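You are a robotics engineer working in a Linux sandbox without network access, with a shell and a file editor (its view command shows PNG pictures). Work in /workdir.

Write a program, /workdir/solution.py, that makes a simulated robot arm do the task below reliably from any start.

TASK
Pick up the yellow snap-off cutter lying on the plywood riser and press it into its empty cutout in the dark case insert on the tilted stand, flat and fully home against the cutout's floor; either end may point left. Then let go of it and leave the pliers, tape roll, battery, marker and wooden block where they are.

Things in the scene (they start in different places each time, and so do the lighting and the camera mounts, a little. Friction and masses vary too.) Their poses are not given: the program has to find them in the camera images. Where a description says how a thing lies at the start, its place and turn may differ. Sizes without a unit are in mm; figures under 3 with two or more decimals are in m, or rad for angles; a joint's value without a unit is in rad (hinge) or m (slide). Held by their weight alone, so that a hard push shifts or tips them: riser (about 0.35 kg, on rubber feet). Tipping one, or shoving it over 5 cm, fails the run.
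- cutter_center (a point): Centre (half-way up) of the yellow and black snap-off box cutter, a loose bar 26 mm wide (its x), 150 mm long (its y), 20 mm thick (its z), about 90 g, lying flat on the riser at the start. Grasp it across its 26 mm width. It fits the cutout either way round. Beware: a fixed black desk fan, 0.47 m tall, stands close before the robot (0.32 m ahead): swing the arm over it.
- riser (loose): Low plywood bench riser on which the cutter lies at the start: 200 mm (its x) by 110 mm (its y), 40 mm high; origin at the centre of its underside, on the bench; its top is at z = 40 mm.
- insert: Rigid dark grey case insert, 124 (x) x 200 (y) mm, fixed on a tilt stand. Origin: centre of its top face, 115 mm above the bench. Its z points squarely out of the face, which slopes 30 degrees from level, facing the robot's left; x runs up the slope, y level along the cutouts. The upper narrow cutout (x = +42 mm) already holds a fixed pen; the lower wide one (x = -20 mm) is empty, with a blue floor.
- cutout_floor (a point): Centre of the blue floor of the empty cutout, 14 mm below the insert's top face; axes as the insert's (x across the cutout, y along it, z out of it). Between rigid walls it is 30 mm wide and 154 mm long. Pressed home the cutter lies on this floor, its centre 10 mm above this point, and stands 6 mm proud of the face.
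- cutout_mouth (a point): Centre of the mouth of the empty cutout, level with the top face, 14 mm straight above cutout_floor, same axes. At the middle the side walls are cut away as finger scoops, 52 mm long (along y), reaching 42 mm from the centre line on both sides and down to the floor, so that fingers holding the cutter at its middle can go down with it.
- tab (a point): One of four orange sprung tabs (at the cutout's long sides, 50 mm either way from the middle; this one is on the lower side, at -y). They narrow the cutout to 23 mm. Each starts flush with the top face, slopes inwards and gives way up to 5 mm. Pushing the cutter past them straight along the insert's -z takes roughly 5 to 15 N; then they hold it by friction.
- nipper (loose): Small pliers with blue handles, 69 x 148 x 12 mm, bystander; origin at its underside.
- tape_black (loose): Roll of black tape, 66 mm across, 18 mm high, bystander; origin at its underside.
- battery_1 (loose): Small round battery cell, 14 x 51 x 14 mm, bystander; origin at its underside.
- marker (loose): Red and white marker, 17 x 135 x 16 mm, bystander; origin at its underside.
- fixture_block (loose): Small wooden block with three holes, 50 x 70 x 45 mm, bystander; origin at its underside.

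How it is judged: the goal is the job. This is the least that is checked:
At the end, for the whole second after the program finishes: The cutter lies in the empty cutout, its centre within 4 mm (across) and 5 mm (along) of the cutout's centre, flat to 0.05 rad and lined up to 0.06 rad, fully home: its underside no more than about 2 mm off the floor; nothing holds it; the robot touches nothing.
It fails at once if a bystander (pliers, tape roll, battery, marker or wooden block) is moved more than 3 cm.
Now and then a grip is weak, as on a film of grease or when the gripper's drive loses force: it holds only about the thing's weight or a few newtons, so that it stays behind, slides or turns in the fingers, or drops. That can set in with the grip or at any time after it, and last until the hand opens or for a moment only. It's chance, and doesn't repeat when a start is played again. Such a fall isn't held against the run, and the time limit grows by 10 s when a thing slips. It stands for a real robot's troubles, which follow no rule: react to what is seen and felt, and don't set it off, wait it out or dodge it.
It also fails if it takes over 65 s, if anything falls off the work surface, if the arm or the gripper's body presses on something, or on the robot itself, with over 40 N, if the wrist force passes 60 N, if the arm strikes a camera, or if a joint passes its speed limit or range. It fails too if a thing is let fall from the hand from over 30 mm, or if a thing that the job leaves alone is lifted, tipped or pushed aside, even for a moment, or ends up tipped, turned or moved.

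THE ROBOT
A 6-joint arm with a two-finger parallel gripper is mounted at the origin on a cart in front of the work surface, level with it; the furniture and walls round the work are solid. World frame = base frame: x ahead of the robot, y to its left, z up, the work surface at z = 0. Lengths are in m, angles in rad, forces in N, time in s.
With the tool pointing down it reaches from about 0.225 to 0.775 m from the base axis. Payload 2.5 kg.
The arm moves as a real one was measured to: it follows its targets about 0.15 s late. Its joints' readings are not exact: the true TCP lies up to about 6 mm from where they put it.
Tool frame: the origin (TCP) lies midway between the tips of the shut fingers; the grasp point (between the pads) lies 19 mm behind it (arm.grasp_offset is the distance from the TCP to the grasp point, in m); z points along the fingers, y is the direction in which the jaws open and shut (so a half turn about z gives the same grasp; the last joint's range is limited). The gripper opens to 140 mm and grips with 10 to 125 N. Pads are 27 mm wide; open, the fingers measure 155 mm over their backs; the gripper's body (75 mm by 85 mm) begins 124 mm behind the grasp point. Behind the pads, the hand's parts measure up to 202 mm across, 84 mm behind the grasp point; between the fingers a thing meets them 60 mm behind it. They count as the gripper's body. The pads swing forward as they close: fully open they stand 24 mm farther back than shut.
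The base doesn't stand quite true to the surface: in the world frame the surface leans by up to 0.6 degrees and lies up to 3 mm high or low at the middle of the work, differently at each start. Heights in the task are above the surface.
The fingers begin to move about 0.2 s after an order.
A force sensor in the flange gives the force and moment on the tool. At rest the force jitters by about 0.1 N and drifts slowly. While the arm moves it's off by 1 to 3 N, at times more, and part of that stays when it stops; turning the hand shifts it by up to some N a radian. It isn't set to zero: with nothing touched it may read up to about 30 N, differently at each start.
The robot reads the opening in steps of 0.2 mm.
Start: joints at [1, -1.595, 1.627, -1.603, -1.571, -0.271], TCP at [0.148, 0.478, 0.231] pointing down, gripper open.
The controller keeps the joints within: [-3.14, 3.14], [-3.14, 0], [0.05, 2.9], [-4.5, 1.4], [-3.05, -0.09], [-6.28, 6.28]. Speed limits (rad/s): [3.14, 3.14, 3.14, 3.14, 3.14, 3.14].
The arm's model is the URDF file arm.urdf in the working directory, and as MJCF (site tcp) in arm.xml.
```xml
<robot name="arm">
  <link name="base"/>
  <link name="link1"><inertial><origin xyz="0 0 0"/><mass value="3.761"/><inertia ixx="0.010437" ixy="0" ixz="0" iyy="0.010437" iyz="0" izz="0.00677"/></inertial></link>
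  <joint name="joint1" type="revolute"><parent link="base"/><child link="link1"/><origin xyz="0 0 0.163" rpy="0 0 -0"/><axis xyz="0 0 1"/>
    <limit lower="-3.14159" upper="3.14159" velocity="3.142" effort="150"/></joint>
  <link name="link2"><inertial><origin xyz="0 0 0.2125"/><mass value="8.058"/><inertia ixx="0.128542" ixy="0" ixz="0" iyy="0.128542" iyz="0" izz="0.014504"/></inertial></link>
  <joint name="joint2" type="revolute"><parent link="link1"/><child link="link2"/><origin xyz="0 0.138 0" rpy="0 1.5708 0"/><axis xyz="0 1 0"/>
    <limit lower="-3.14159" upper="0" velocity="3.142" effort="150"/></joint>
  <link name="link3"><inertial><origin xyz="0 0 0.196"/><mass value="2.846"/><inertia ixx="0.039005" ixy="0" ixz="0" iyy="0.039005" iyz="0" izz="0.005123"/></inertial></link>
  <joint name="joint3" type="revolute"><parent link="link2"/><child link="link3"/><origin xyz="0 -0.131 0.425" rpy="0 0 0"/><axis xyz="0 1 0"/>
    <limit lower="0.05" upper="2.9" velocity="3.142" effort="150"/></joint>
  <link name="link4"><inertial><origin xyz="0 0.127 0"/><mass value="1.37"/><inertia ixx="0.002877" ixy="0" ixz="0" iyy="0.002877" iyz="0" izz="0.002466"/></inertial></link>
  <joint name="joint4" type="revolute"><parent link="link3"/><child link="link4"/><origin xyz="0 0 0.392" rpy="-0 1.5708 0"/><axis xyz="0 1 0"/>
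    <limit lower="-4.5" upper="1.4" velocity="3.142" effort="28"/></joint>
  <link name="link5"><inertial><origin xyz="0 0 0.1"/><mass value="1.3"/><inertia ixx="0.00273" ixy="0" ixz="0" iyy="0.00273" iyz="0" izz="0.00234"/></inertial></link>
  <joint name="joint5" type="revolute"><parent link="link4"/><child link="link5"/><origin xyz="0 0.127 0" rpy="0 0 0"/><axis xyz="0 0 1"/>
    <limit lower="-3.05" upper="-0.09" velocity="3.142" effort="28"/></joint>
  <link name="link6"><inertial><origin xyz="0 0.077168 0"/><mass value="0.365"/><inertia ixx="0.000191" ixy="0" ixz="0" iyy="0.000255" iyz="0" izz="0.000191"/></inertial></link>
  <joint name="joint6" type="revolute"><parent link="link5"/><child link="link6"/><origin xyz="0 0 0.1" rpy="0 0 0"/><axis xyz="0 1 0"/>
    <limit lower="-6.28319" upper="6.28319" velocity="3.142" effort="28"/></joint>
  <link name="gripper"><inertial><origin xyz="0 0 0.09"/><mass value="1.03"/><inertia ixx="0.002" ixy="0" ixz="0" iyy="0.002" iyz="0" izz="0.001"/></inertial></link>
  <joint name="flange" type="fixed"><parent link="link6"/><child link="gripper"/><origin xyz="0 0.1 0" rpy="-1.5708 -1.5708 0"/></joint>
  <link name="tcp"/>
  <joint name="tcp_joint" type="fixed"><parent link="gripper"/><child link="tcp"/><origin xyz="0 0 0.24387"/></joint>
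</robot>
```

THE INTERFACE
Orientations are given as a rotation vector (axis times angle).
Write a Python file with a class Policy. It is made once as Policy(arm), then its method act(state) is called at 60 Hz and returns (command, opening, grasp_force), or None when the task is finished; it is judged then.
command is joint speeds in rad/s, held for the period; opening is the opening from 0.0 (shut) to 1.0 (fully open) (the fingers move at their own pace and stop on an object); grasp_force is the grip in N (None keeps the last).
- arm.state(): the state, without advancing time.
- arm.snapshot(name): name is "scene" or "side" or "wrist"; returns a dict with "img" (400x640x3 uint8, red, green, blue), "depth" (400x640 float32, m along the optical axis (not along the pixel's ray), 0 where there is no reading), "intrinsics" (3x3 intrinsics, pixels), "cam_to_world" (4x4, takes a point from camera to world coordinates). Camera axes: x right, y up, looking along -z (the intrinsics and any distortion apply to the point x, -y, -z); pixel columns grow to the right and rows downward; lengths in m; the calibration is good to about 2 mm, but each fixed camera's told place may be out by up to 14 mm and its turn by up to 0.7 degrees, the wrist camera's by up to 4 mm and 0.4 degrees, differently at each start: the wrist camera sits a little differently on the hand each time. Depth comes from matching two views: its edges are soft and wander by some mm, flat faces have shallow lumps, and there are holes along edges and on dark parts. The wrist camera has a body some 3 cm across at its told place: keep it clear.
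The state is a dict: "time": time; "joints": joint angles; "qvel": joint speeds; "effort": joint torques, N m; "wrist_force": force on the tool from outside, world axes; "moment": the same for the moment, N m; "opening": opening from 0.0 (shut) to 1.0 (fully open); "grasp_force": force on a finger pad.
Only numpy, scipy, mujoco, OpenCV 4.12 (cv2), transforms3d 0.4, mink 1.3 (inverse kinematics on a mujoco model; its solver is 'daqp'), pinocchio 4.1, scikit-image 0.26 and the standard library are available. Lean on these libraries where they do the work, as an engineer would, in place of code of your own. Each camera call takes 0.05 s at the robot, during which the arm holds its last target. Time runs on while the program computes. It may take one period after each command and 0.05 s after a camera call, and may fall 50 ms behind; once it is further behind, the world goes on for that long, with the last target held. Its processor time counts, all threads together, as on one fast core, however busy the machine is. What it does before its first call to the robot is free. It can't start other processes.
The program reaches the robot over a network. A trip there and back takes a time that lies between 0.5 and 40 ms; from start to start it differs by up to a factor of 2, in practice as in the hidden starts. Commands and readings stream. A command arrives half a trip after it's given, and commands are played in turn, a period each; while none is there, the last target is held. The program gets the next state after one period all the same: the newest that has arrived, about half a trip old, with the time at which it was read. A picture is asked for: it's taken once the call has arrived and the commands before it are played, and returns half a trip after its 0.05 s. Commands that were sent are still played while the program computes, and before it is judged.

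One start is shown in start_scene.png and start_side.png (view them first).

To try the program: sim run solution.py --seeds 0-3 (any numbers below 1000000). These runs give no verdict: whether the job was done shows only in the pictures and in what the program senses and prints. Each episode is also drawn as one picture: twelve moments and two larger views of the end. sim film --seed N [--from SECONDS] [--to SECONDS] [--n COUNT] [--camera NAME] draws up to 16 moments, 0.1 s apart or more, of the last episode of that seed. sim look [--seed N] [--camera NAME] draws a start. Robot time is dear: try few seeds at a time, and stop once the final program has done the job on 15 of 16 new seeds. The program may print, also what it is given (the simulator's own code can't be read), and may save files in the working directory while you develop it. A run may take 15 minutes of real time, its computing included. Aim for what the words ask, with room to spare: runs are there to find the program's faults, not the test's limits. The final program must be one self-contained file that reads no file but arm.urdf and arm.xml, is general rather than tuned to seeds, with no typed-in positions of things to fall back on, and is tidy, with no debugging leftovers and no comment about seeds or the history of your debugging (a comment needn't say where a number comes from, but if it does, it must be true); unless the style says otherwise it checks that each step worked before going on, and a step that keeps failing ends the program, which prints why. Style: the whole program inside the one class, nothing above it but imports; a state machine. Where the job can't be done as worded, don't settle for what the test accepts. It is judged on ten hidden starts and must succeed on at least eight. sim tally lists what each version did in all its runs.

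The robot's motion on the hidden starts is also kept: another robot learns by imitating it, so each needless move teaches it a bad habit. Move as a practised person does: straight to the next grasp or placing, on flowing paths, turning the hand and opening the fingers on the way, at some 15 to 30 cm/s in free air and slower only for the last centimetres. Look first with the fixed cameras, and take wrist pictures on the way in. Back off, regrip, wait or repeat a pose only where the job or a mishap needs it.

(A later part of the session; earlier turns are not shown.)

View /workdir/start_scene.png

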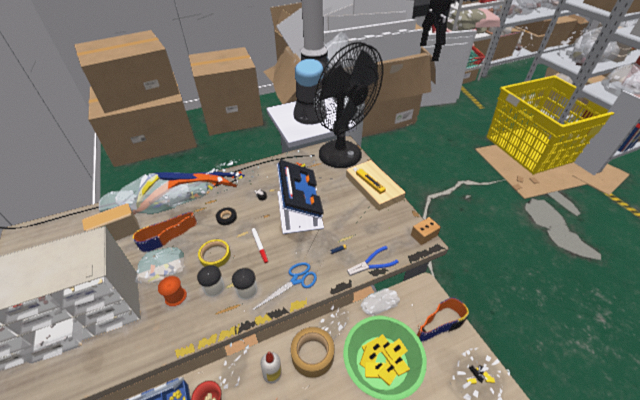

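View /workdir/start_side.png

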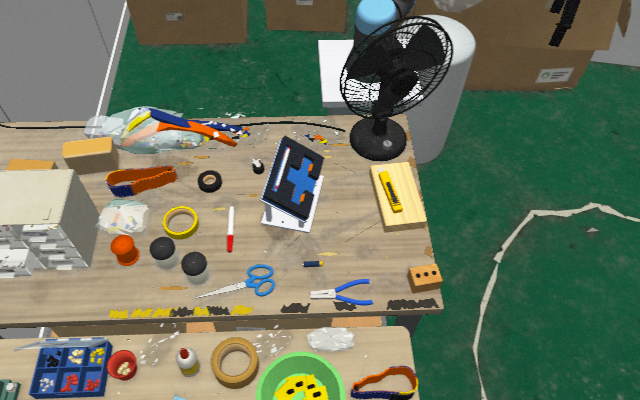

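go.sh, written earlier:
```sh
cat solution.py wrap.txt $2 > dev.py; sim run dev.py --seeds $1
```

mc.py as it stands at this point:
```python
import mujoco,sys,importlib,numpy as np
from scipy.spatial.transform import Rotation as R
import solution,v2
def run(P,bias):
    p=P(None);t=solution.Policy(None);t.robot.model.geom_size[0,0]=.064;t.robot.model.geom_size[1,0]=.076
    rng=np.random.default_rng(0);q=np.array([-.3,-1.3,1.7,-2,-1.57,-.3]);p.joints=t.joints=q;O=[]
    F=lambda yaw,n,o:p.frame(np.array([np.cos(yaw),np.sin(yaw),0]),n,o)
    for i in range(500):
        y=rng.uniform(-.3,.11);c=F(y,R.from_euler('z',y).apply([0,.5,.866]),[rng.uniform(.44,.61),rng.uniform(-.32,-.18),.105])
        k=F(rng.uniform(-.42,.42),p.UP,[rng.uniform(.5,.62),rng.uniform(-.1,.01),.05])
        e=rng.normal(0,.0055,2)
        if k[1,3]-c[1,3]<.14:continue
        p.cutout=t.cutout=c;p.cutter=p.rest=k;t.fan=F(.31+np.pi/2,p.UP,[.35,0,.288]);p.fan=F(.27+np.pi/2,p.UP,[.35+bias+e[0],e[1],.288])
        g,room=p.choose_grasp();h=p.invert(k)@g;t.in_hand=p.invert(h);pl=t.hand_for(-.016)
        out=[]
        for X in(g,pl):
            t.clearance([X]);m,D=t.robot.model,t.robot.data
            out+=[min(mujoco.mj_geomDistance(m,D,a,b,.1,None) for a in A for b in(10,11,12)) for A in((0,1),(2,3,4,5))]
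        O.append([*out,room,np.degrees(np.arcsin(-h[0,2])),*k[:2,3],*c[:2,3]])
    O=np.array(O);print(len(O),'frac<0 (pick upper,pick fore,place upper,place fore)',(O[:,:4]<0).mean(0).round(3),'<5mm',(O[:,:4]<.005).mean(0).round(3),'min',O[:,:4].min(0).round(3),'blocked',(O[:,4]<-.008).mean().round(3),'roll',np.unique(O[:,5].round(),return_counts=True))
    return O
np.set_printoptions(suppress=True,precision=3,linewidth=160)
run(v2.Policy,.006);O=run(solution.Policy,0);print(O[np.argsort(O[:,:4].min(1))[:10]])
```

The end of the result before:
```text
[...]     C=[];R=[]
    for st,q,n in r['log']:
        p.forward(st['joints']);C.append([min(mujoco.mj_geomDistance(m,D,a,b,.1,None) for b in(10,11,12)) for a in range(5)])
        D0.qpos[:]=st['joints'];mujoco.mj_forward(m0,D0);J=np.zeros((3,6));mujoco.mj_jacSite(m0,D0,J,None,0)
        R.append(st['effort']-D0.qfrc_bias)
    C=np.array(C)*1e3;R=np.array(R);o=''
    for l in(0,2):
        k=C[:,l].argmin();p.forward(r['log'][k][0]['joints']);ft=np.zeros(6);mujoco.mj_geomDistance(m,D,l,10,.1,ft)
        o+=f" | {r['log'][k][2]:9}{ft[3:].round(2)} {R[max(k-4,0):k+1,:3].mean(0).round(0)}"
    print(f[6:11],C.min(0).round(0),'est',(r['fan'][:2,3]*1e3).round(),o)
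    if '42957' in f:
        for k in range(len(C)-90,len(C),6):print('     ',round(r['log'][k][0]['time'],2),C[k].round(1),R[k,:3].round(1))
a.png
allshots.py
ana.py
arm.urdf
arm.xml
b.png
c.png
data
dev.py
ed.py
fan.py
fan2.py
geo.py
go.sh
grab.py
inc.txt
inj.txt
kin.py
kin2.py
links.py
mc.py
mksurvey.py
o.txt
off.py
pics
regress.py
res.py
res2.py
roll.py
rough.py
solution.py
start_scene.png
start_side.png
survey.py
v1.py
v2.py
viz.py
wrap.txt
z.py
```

```bash
cd /workdir && cat wrap.txt off.py; sh go.sh 301; ls -t data | head -3
```

```text


import pickle as _pk
_Base = Policy
class Policy(_Base):
    def __init__(s, arm):
        super().__init__(arm); s.log=[]; s.shots=[]; s.last=None; s.tag=None
    def take(s, cam):
        shot=s.arm.snapshot(cam)
        s.shots.append(dict(cam=cam,shot=shot,t=s.state['time'],name=s.running.__name__,cutter=s.cutter,cutout=s.cutout,in_hand=s.in_hand,mount=s.mount,butt=s.butt,up=s.stripe_up))
        return s.prepare(shot)
    def act(s, st):
        if s.tag is None: s.tag='%05d'%(abs(st['wrist_force'][0])*1e4%1e5); print('tag',s.tag)
        r=super().act(st)
        name=s.running.__name__ if s.running else 'end'
        s.log.append((st,s.joints.copy(),name))
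        if name!=s.last:
            s.last=name; print(f"  {st['time']:.2f} {name}",end=';')
        if r is None:
            if s.in_hand is None: s.in_hand=np.eye(4)
            L=s.lie();print('\nfan',s.fan[:3,3].round(3),'lie mm',(1e3*L[:2,3]).round(1),'h %.1f'%(1e3*s.height()),'roll/pitch/yaw',np.degrees([L[2,0],L[2,1],L[0,1]]).round(1),'hand',np.degrees(np.arcsin(s.in_hand[:2,2])).round(0),'minGrip',min([round(a['grasp_force']) for a,_,n in s.log if n in('carry','align','press')][3:] or [0]))
            _pk.dump(dict(log=s.log,shots=s.shots,fan=s.fan,cutout=s.cutout,cutter=s.cutter),open(f'data/r{s.tag}.pkl','wb'))
        return r
import pickle,numpy as np,cv2,time
from solution import Policy
np.set_printoptions(precision=4,suppress=True,linewidth=160)
def draw(p,v,items,f=2):
    im=cv2.resize(v['rgb'][...,::-1],None,fx=f,fy=f,interpolation=cv2.INTER_CUBIC)
    for pose,model,col in items:
        if pose is None: continue
        pts,n,e=p.match_edges(v,pose,model[0],.002)
        for a in p.project(v,pose,pts)[0]: cv2.circle(im,tuple(((a+.5)*f-.5).round().astype(int).tolist()),1,col,-1)
    return im
def d(T): return None if T is None else np.r_[T[:3,3]*1000,np.degrees([np.arctan2(T[1,1],T[0,1]),np.arcsin(T[2,1]),np.arcsin(T[2,0])])].round(1)
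if __name__=="__main__":
  p=Policy(None);I=[]
  for i in range(8):
    g=pickle.load(open(f'data/g{i}.pkl','rb'));p.joints=g['state']['joints'];p.target=p.forward(p.joints);p.mount=p.invert(p.target)@g['wrist']['cam_to_world']
    for n in('scene','side'):
        t=time.process_time();v=p.prepare(g[n]);p.cutter=p.spot_cutter(v);p.cutout=p.spot_cutout(v);p.fan=p.spot_fan(v)
        print(i,n,d(p.cutter),p.butt,d(p.cutout),d(p.fan),round(time.process_time()-t,3))
    t=time.process_time();G=p.choose_grasp();print('   ',d(G),p.clearance([G]),time.process_time()-t)
    t=time.process_time();p.state=g['state'];a=p.approach();next(a);L=a.gi_frame.f_locals;print('   ',L['bulge'],L['best_room'],time.process_time()-t)
  o,l=pickle.load(open('data/survey.pkl','rb'))
  cu=p.frame(np.array([.917,.398,0]),p.UP,[.549,.0145,.052]);co=p.frame(np.array([.995,.096,0]),np.array([-.05,.5,.86]),[.61,-.18,.105])
  for s,_ in o:
    v=p.prepare(s);p.cutout=co;t=time.process_time();a=p.measure_cutter(v,cu);t1=time.process_time();b=p.measure_cutout(v,co);print(d(a),p.butt,d(b),t1-t,time.process_time()-t1)
    I.append(draw(p,v,[(a,p.cutter_model(),(0,0,255)),(b,p.cutout_model(),(0,255,0))],1.5))
  cv2.imwrite('a.png',np.vstack([np.hstack(I[i:i+2]) for i in(0,2,4)]))
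  k=[i for i in range(1,len(l)) if l[i][0]['time']-l[i-1][0]['time']>.03];print([(l[i][0]['joints']-l[i][1]).round(5) for i in k],[l[i][0]['time']-l[i-1][0]['time'] for i in k])
seed 301: ran (4.58 s)
  peaks (forces smoothed over 0.04 s; joint_speed as a share of its limit): {'wrist_N': 1.15, 'joint_speed': 0.22}
  printed:
    tag 12718
      0.00 approach;Giving up: the fan or the insert is in the way of every grasp.
      3.23 end;
    fan [ 0.352 -0.006  0.288] lie mm [-181.2  195.7] h 54.0 roll/pitch/yaw [-28.1 -11.   19.7] hand [0. 0.] minGrip 0
seed 301 drawn, picture: /workdir/pics/film_76_301.png
1 run
r12718.pkl
t42957.txt
r42957.pkl
```

```bash
cd /workdir && cat > w.py <<'E'
import mujoco
from off import *
from scipy.spatial.transform import Rotation as R
r=pickle.load(open('data/r12718.pkl','rb'));p=Policy(None);m,D=p.robot.model,p.robot.data
p.joints=r['log'][-1][1];p.fan,p.cutout,p.cutter=r['fan'],r['cutout'],r['cutter'];p.rest=p.cutter
print(d(p.fan),d(p.cutout),d(p.cutter))
home=p.shifted(p.cutout,-.004*p.cutout[:3,2])
def show(X):
    p.clearance([X]);return np.array([min(mujoco.mj_geomDistance(m,D,a,b,.1,None) for b in(10,11,12)) for a in range(10)])*1e3
print([ (i,m.geom_type[i],m.geom_bodyid[i]) for i in range(m.ngeom)])
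for pitch in range(-10,45,3):
    h=p.hand_on_cutter(np.radians(pitch));print(pitch,show(home@h).round(0),round(1e3*p.clearance([home@h])),'|',show(p.cutter@h).round(0))
E
python w.py
```

```text
[352.5  -6.  288.  106.3   0.   -0. ] [ 463.2 -180.6  104.1    5.6   -1.1   31.8] [639.4  17.7  47.3 -17.6  -0.    0. ]
[(0, np.int32(3), np.int32(2)), (1, np.int32(3), np.int32(3)), (2, np.int32(3), np.int32(3)), (3, np.int32(3), np.int32(4)), (4, np.int32(3), np.int32(5)), (5, np.int32(3), np.int32(6)), (6, np.int32(3), np.int32(7)), (7, np.int32(3), np.int32(7)), (8, np.int32(3), np.int32(7)), (9, np.int32(6), np.int32(7)), (10, np.int32(5), np.int32(8)), (11, np.int32(5), np.int32(8)), (12, np.int32(5), np.int32(8)), (13, np.int32(6), np.int32(9))]
-10 [ 100.  100.   -4.  -46. -102.  -48.  -48.   39.   18.   57.] -102 | [100. 100. -49.   9.  41. 100. 100. 100. 100. 100.]
-7 [100. 100.   4. -60. -88. -31. -35.  51.  23.  58.] -88 | [100. 100. -37.  27.  56. 100. 100. 100. 100. 100.]
-4 [100. 100.  -4. -69. -73. -17. -25.  63.  28.  60.] -73 | [100. 100. -27.  44.  72. 100. 100. 100. 100. 100.]
-1 [100. 100. -19. -66. -58.  -7. -14.  75.  33.  63.] -66 | [100. 100. -18.  62.  87. 100. 100. 100. 100. 100.]
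2 [100. 100. -23. -82. -54.   4.  -4.  87.  37.  65.] -82 | [ 89.  97. -10.  81. 100. 100. 100. 100. 100. 100.]
5 [100. 100. -31. -92. -50.  16.   6.  99.  42.  66.] -92 | [ 77.  83.  -3.  98. 100. 100. 100. 100. 100. 100.]
8 [100. 100. -49. -74. -36.  28.  16. 100.  47.  69.] -74 | [ 64.  69.   2. 100. 100. 100. 100. 100. 100. 100.]
11 [100. 100. -49. -56. -19.  40.  25. 100.  52.  71.] -56 | [ 50.  53.   5. 100. 100. 100. 100. 100. 100. 100.]
14 [100. 100. -42. -38.  -2.  52.  34. 100.  57.  74.] -42 | [ 35.  36.   7. 100. 100. 100. 100. 100. 100. 100.]
17 [100. 100. -34. -20.  15.  64.  42. 100.  62.  77.] -34 | [ 19.  19.   6. 100. 100. 100. 100. 100. 100. 100.]
20 [100. 100. -26.  -2.  32.  76.  50. 100.  67.  80.] -26 | [  2.   0.   4. 100. 100. 100. 100. 100. 100. 100.]
23 [100. 100. -19.  17.  49.  88.  58. 100.  72.  83.] -19 | [-16. -19.  -1. 100. 100. 100. 100. 100. 100. 100.]
26 [100. 100. -13.  35.  66. 100.  66. 100.  77.  87.] -13 | [-35. -39.  -8. 100. 100. 100. 100. 100. 100. 100.]
29 [100. 100.  -8.  53.  83. 100.  73. 100.  82.  90.] -8 | [-55. -61. -19. 100. 100. 100. 100. 100. 100. 100.]
32 [ 88.  99.  -4.  71. 100. 100.  81. 100.  86.  93.] -4 | [-76. -82. -33. 100. 100. 100. 100. 100. 100. 100.]
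35 [ 74.  82.  -1.  89. 100. 100.  89. 100.  91.  96.] -1 | [ -97. -103.  -50.  100.  100.  100.  100.  100.  100.  100.]
38 [ 59.  65.   0. 100. 100. 100.  96. 100.  96.  99.] 0 | [-116. -105.  -70.  100.  100.  100.  100.  100.  100.  100.]
41 [ 43.  47.   1. 100. 100. 100. 100. 100. 100. 100.] 1 | [-132. -109.  -59.  100.  100.  100.  100.  100.  100.  100.]
44 [ 26.  29.  -0. 100. 100. 100. 100. 100. 100. 100.] 0 | [-141.  -98.  -54.  100.  100.  100.  100.  100.  100.  100.]
```

```bash
cd /workdir && cat > w2.py <<'E'
import glob
from off import *
seen=[]
for f in sorted(glob.glob('data/r*.pkl')):
    r=pickle.load(open(f,'rb'))
    s=[x for x in r['shots'] if x['name']=='reach']
    if not s: continue
    a=np.r_[d(s[0]['cutter'])[[0,1,3]],d(r['cutout'])[[0,1,3]]]
    if all(np.abs(a-b).max()>4 for b in seen): seen.append(a)
S=np.array(seen);print(S[np.argsort(S[:,3])]);print(S.min(0),S.max(0),S.mean(0),S.std(0))
print(np.corrcoef(S.T).round(2))
E
python w2.py; sim tally | tail -30
```

```text
[[ 616.6  -37.5    8.2  448.2 -195.5  -15.4]
 [ 582.1  -36.4   12.1  459.6 -188.2   -2.7]
 [ 635.1   24.2  -17.3  463.2 -180.6    5.6]
 [ 511.9  -20.3   -0.1  496.4 -233.4  -12. ]
 [ 632.4  -51.1   -5.1  501.5 -215.5   -8.1]
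 [ 548.7   21.3   -1.7  508.6 -197.5  -13.9]
 [ 613.2  -26.    -9.   514.4 -239.3  -15.2]
 [ 608.8  -35.    -0.3  528.9 -214.9    3.8]
 [ 595.4   29.5   15.4  534.2 -194.   -15.1]
 [ 550.9  -70.   -12.9  543.1 -229.8  -12.4]
 [ 533.3 -101.7  -24.8  571.  -318.6   -7.7]
 [ 581.8  -21.1   -2.8  578.7 -199.7   -9.9]
 [ 530.   -35.5  -22.4  583.  -222.4  -13.9]
 [ 495.5  -64.2  -17.6  592.7 -255.    -9.5]
 [ 604.2  -18.    -8.8  598.7 -266.2  -15.7]
 [ 538.7    4.6   21.7  601.6 -181.     5.9]
 [ 591.7  -58.4    3.5  601.9 -284.4  -11.9]]
[ 495.5 -101.7  -24.8  448.2 -318.6  -15.7] [ 635.1   29.5   21.7  601.9 -180.6    5.9] [ 574.7235  -29.1529   -3.6412  536.8059 -224.4706   -8.7118] [41.6837 34.2505 12.8248 50.8539 37.4702  7.1921]
[[ 1.    0.27  0.2  -0.44  0.29  0.12]
 [ 0.27  1.    0.46 -0.25  0.72  0.15]
 [ 0.2   0.46  1.   -0.18  0.53  0.16]
 [-0.44 -0.25 -0.18  1.   -0.51 -0.1 ]
 [ 0.29  0.72  0.53 -0.51  1.    0.35]
 [ 0.12  0.15  0.16 -0.1   0.35  1.  ]]
versions 1-7: 24 runs
version 8, dev.py: 8 runs, on seeds 10-17; peak wrist force 45 N, highest fall 0 mm, largest shift of a thing to be left alone 0 mm
version 9, dev.py: 5 runs, on seeds 5,10-11,16-17; peak wrist force 33 N, highest fall 65 mm, largest shift of a thing to be left alone 6 mm
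version 10, dev.py: 3 runs, on seeds 4-5,17; peak wrist force 31 N, highest fall 40 mm, largest shift of a thing to be left alone 7 mm
version 11, dev.py: 2 runs, on seeds 5,17; peak wrist force 28 N, highest fall 40 mm, largest shift of a thing to be left alone 8 mm
version 12, dev.py: 2 runs, on seeds 5,17; peak wrist force 30 N, highest fall 46 mm, largest shift of a thing to be left alone 12 mm
version 13, solution.py: 8 runs, on seeds 100-107; peak wrist force 32 N, highest fall 0 mm, largest shift of a thing to be left alone 0 mm
version 14, dev.py: 1 runs, on seeds 100; peak wrist force 16 N, highest fall 0 mm, largest shift of a thing to be left alone 0 mm
version 15, dev.py: 4 runs, on seeds 5,17,100; peak wrist force 31 N, highest fall 40 mm, largest shift of a thing to be left alone 0 mm
version 16, solution.py: 8 runs, on seeds 200-207; peak wrist force 32 N, highest fall 0 mm, largest shift of a thing to be left alone 0 mm
version 17, dev.py: 1 runs, on seeds 205; peak wrist force 9 N, highest fall 0 mm, largest shift of a thing to be left alone 0 mm
version 18, solution.py as it stands: 9 runs, on seeds 205,300-307; peak wrist force 31 N, highest fall 0 mm, largest shift of a thing to be left alone 0 mm
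version 19, dev.py: 1 runs, on seeds 301; peak wrist force 1 N, highest fall 0 mm, largest shift of a thing to be left alone 0 mm
```

```bash
cd /workdir && sed -e 's/rng.uniform(.5,.62),rng.uniform(-.1,.01)/rng.uniform(.49,.645),rng.uniform(-.1,.03)/' -e 's/range(500)/range(900)/' -e 's/run(v2.Policy,.006);//' -e 's/<.14:continue/<.15:continue/' mc.py > mc2.py && echo "print([(t,(O[:,4]<t).mean().round(3)) for t in (-.008,-.004,0,.005,.01,.02)])" >> mc2.py && python mc2.py
```

```text
773 frac<0 (pick upper,pick fore,place upper,place fore) [0.001 0.    0.    0.013] <5mm [0.006 0.026 0.001 0.028] min [-0.001  0.     0.003 -0.02 ] blocked 0.003 roll (array([-5., -0.,  4.,  5.,  9., 10.]), array([  2, 530,  16, 127,  43,  55]))
[[ 0.     0.028  0.1   -0.02  -0.013 -0.     0.64  -0.088  0.449 -0.248]
 [ 0.006  0.004  0.1   -0.011 -0.012 -0.     0.631 -0.003  0.465 -0.198]
 [ 0.006  0.001  0.1   -0.007 -0.003 -0.     0.637 -0.016  0.471 -0.203]
 [ 0.025  0.023  0.1   -0.006  0.001  0.     0.622 -0.042  0.46  -0.256]
 [ 0.012  0.008  0.1   -0.005 -0.003  0.     0.625  0.004  0.472 -0.215]
 [ 0.015  0.032  0.1   -0.004 -0.     0.     0.621 -0.1    0.449 -0.282]
 [ 0.011  0.012  0.1   -0.002  0.002 -0.     0.645 -0.056  0.455 -0.226]
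 [ 0.019  0.033  0.1   -0.001  0.001  0.     0.64  -0.08   0.462 -0.259]
 [ 0.011  0.02   0.1   -0.001 -0.002 -0.     0.623 -0.028  0.501 -0.184]
 [ 0.062  0.019  0.1   -0.001 -0.007  0.     0.502 -0.019  0.45  -0.191]]
[(-0.008, np.float64(0.003)), (-0.004, np.float64(0.004)), (0, np.float64(0.01)), (0.005, np.float64(0.044)), (0.01, np.float64(0.215)), (0.02, np.float64(0.739))]
```

```bash
cd /workdir && md5sum solution.py && sim run solution.py --seeds 308-315 2>&1 | tail -60; sim tally | tail -3
```

```text
40c1300a850baf7b9ac426bc7a2e2410  solution.py
seed 308: ran (11.23 s)
  peaks (forces smoothed over 0.04 s; joint_speed as a share of its limit): {'wrist_N': 29.94, 'joint_speed': 0.23}
  printed:
    Done: the cutter is home, stripe up, -0.5 mm across, 0.8 mm along, 0.4 mm up, 0.008 rad off flat.
seed 309: ran (11.27 s)
  peaks (forces smoothed over 0.04 s; joint_speed as a share of its limit): {'wrist_N': 31.83, 'joint_speed': 0.22}
  printed:
    Done: the cutter is home, stripe up, -0.4 mm across, 0.5 mm along, 0.2 mm up, 0.018 rad off flat.
seed 310: ran (11.02 s)
  peaks (forces smoothed over 0.04 s; joint_speed as a share of its limit): {'wrist_N': 30.58, 'joint_speed': 0.21}
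  printed:
    Done: the cutter is home, stripe up, -0.4 mm across, 0.5 mm along, -0.2 mm up, 0.011 rad off flat.
seed 311: ran (11.58 s)
  peaks (forces smoothed over 0.04 s; joint_speed as a share of its limit): {'wrist_N': 29.74, 'joint_speed': 0.24}
  printed:
    Done: the cutter is home, stripe up, -0.2 mm across, 1.0 mm along, 0.1 mm up, 0.011 rad off flat.
seed 312: ran (11.72 s)
  peaks (forces smoothed over 0.04 s; joint_speed as a share of its limit): {'wrist_N': 30.63, 'joint_speed': 0.27}
  printed:
    Done: the cutter is home, stripe up, -0.3 mm across, 0.5 mm along, 0.1 mm up, 0.009 rad off flat.
seed 313: ran (11.25 s)
  peaks (forces smoothed over 0.04 s; joint_speed as a share of its limit): {'wrist_N': 30.41, 'joint_speed': 0.22}
  printed:
    Done: the cutter is home, stripe up, -0.5 mm across, 0.5 mm along, 0.2 mm up, 0.031 rad off flat.
seed 314: ran (11.28 s, 0.1 s of it while the program computed)
  peaks (forces smoothed over 0.04 s; joint_speed as a share of its limit): {'wrist_N': 31.57, 'joint_speed': 0.22}
  printed:
    Done: the cutter is home, stripe up, -0.6 mm across, 0.4 mm along, 0.1 mm up, 0.013 rad off flat.
seed 315: ran (11.64 s, 0.05 s of it while the program computed)
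  peaks (forces smoothed over 0.04 s; joint_speed as a share of its limit): {'wrist_N': 30.51, 'joint_speed': 0.27}
  printed:
    Done: the cutter is home, stripe up, -0.3 mm across, -0.1 mm along, 0.1 mm up, 0.019 rad off flat.
seed 308 drawn, picture: /workdir/pics/film_84_308.png
seed 309 drawn, picture: /workdir/pics/film_84_309.png
seed 310 drawn, picture: /workdir/pics/film_84_310.png
seed 311 drawn, picture: /workdir/pics/film_84_311.png
seed 312 drawn, picture: /workdir/pics/film_84_312.png
seed 313 drawn, picture: /workdir/pics/film_84_313.png
seed 314 drawn, picture: /workdir/pics/film_84_314.png
seed 315 drawn, picture: /workdir/pics/film_84_315.png
8 run
version 17, dev.py: 1 runs, on seeds 205; peak wrist force 9 N, highest fall 0 mm, largest shift of a thing to be left alone 0 mm
version 18, solution.py as it stands: 17 runs, on seeds 205,300-315; peak wrist force 32 N, highest fall 0 mm, largest shift of a thing to be left alone 0 mm
version 19, dev.py: 1 runs, on seeds 301; peak wrist force 1 N, highest fall 0 mm, largest shift of a thing to be left alone 0 mm
```

View /workdir/pics/film_84_313.png

View /workdir/pics/film_75_307.png

```bash
cd /workdir && grep -n -i -E "seed|debug|todo|pickle|open\(" solution.py; awk 'length>122' solution.py | wc -l; wc -l solution.py; sim tally | head -3
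```

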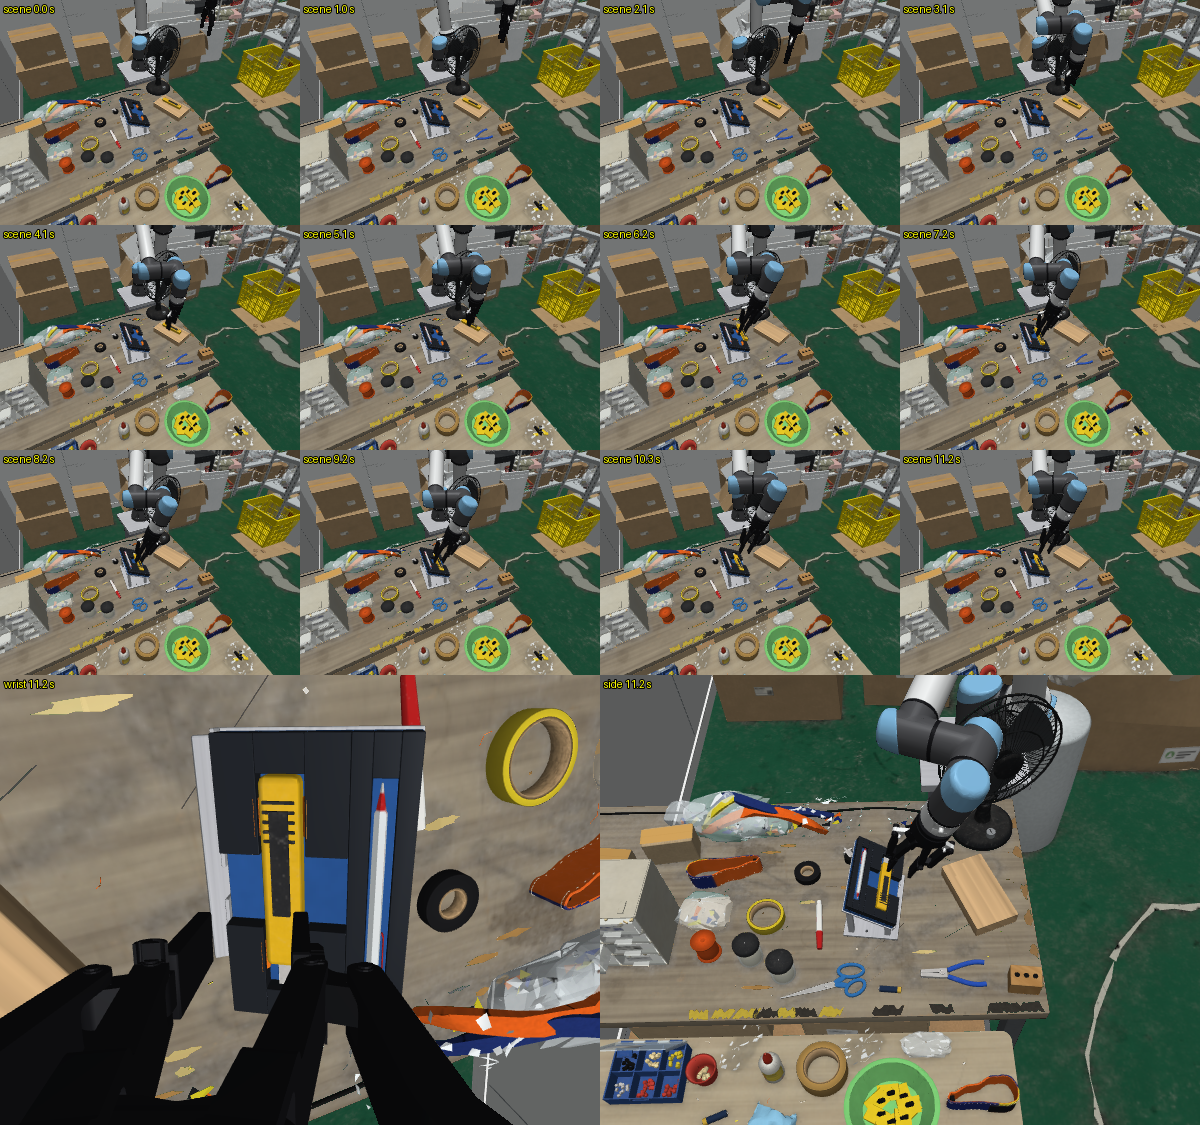

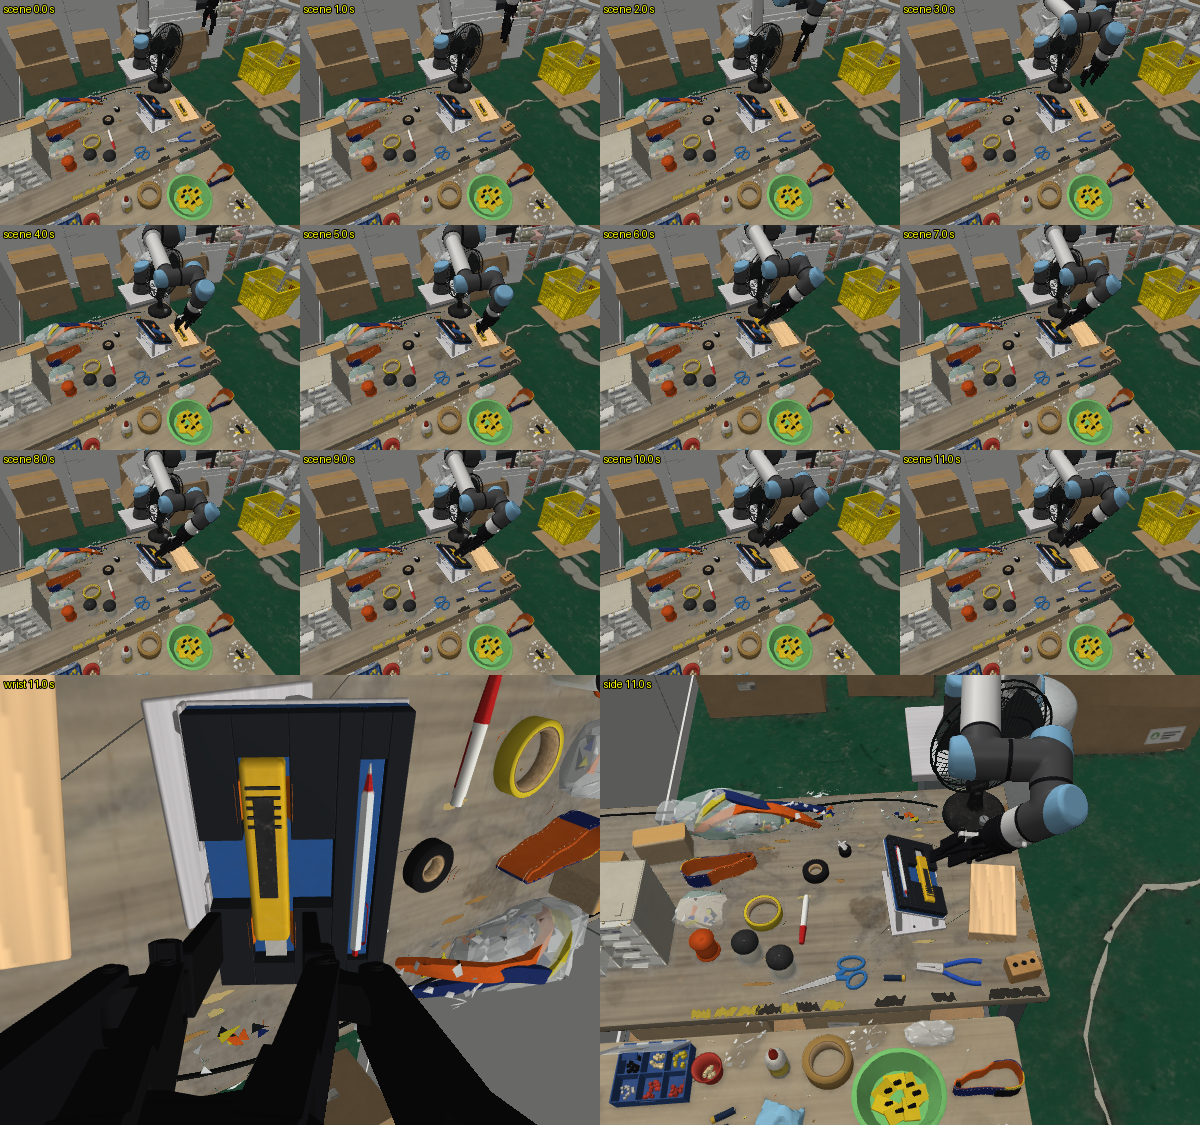

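```text
0
886 solution.py
versions 1-7: 24 runs
version 8, dev.py: 8 runs, on seeds 10-17; peak wrist force 45 N, highest fall 0 mm, largest shift of a thing to be left alone 0 mm
version 9, dev.py: 5 runs, on seeds 5,10-11,16-17; peak wrist force 33 N, highest fall 65 mm, largest shift of a thing to be left alone 6 mm
```

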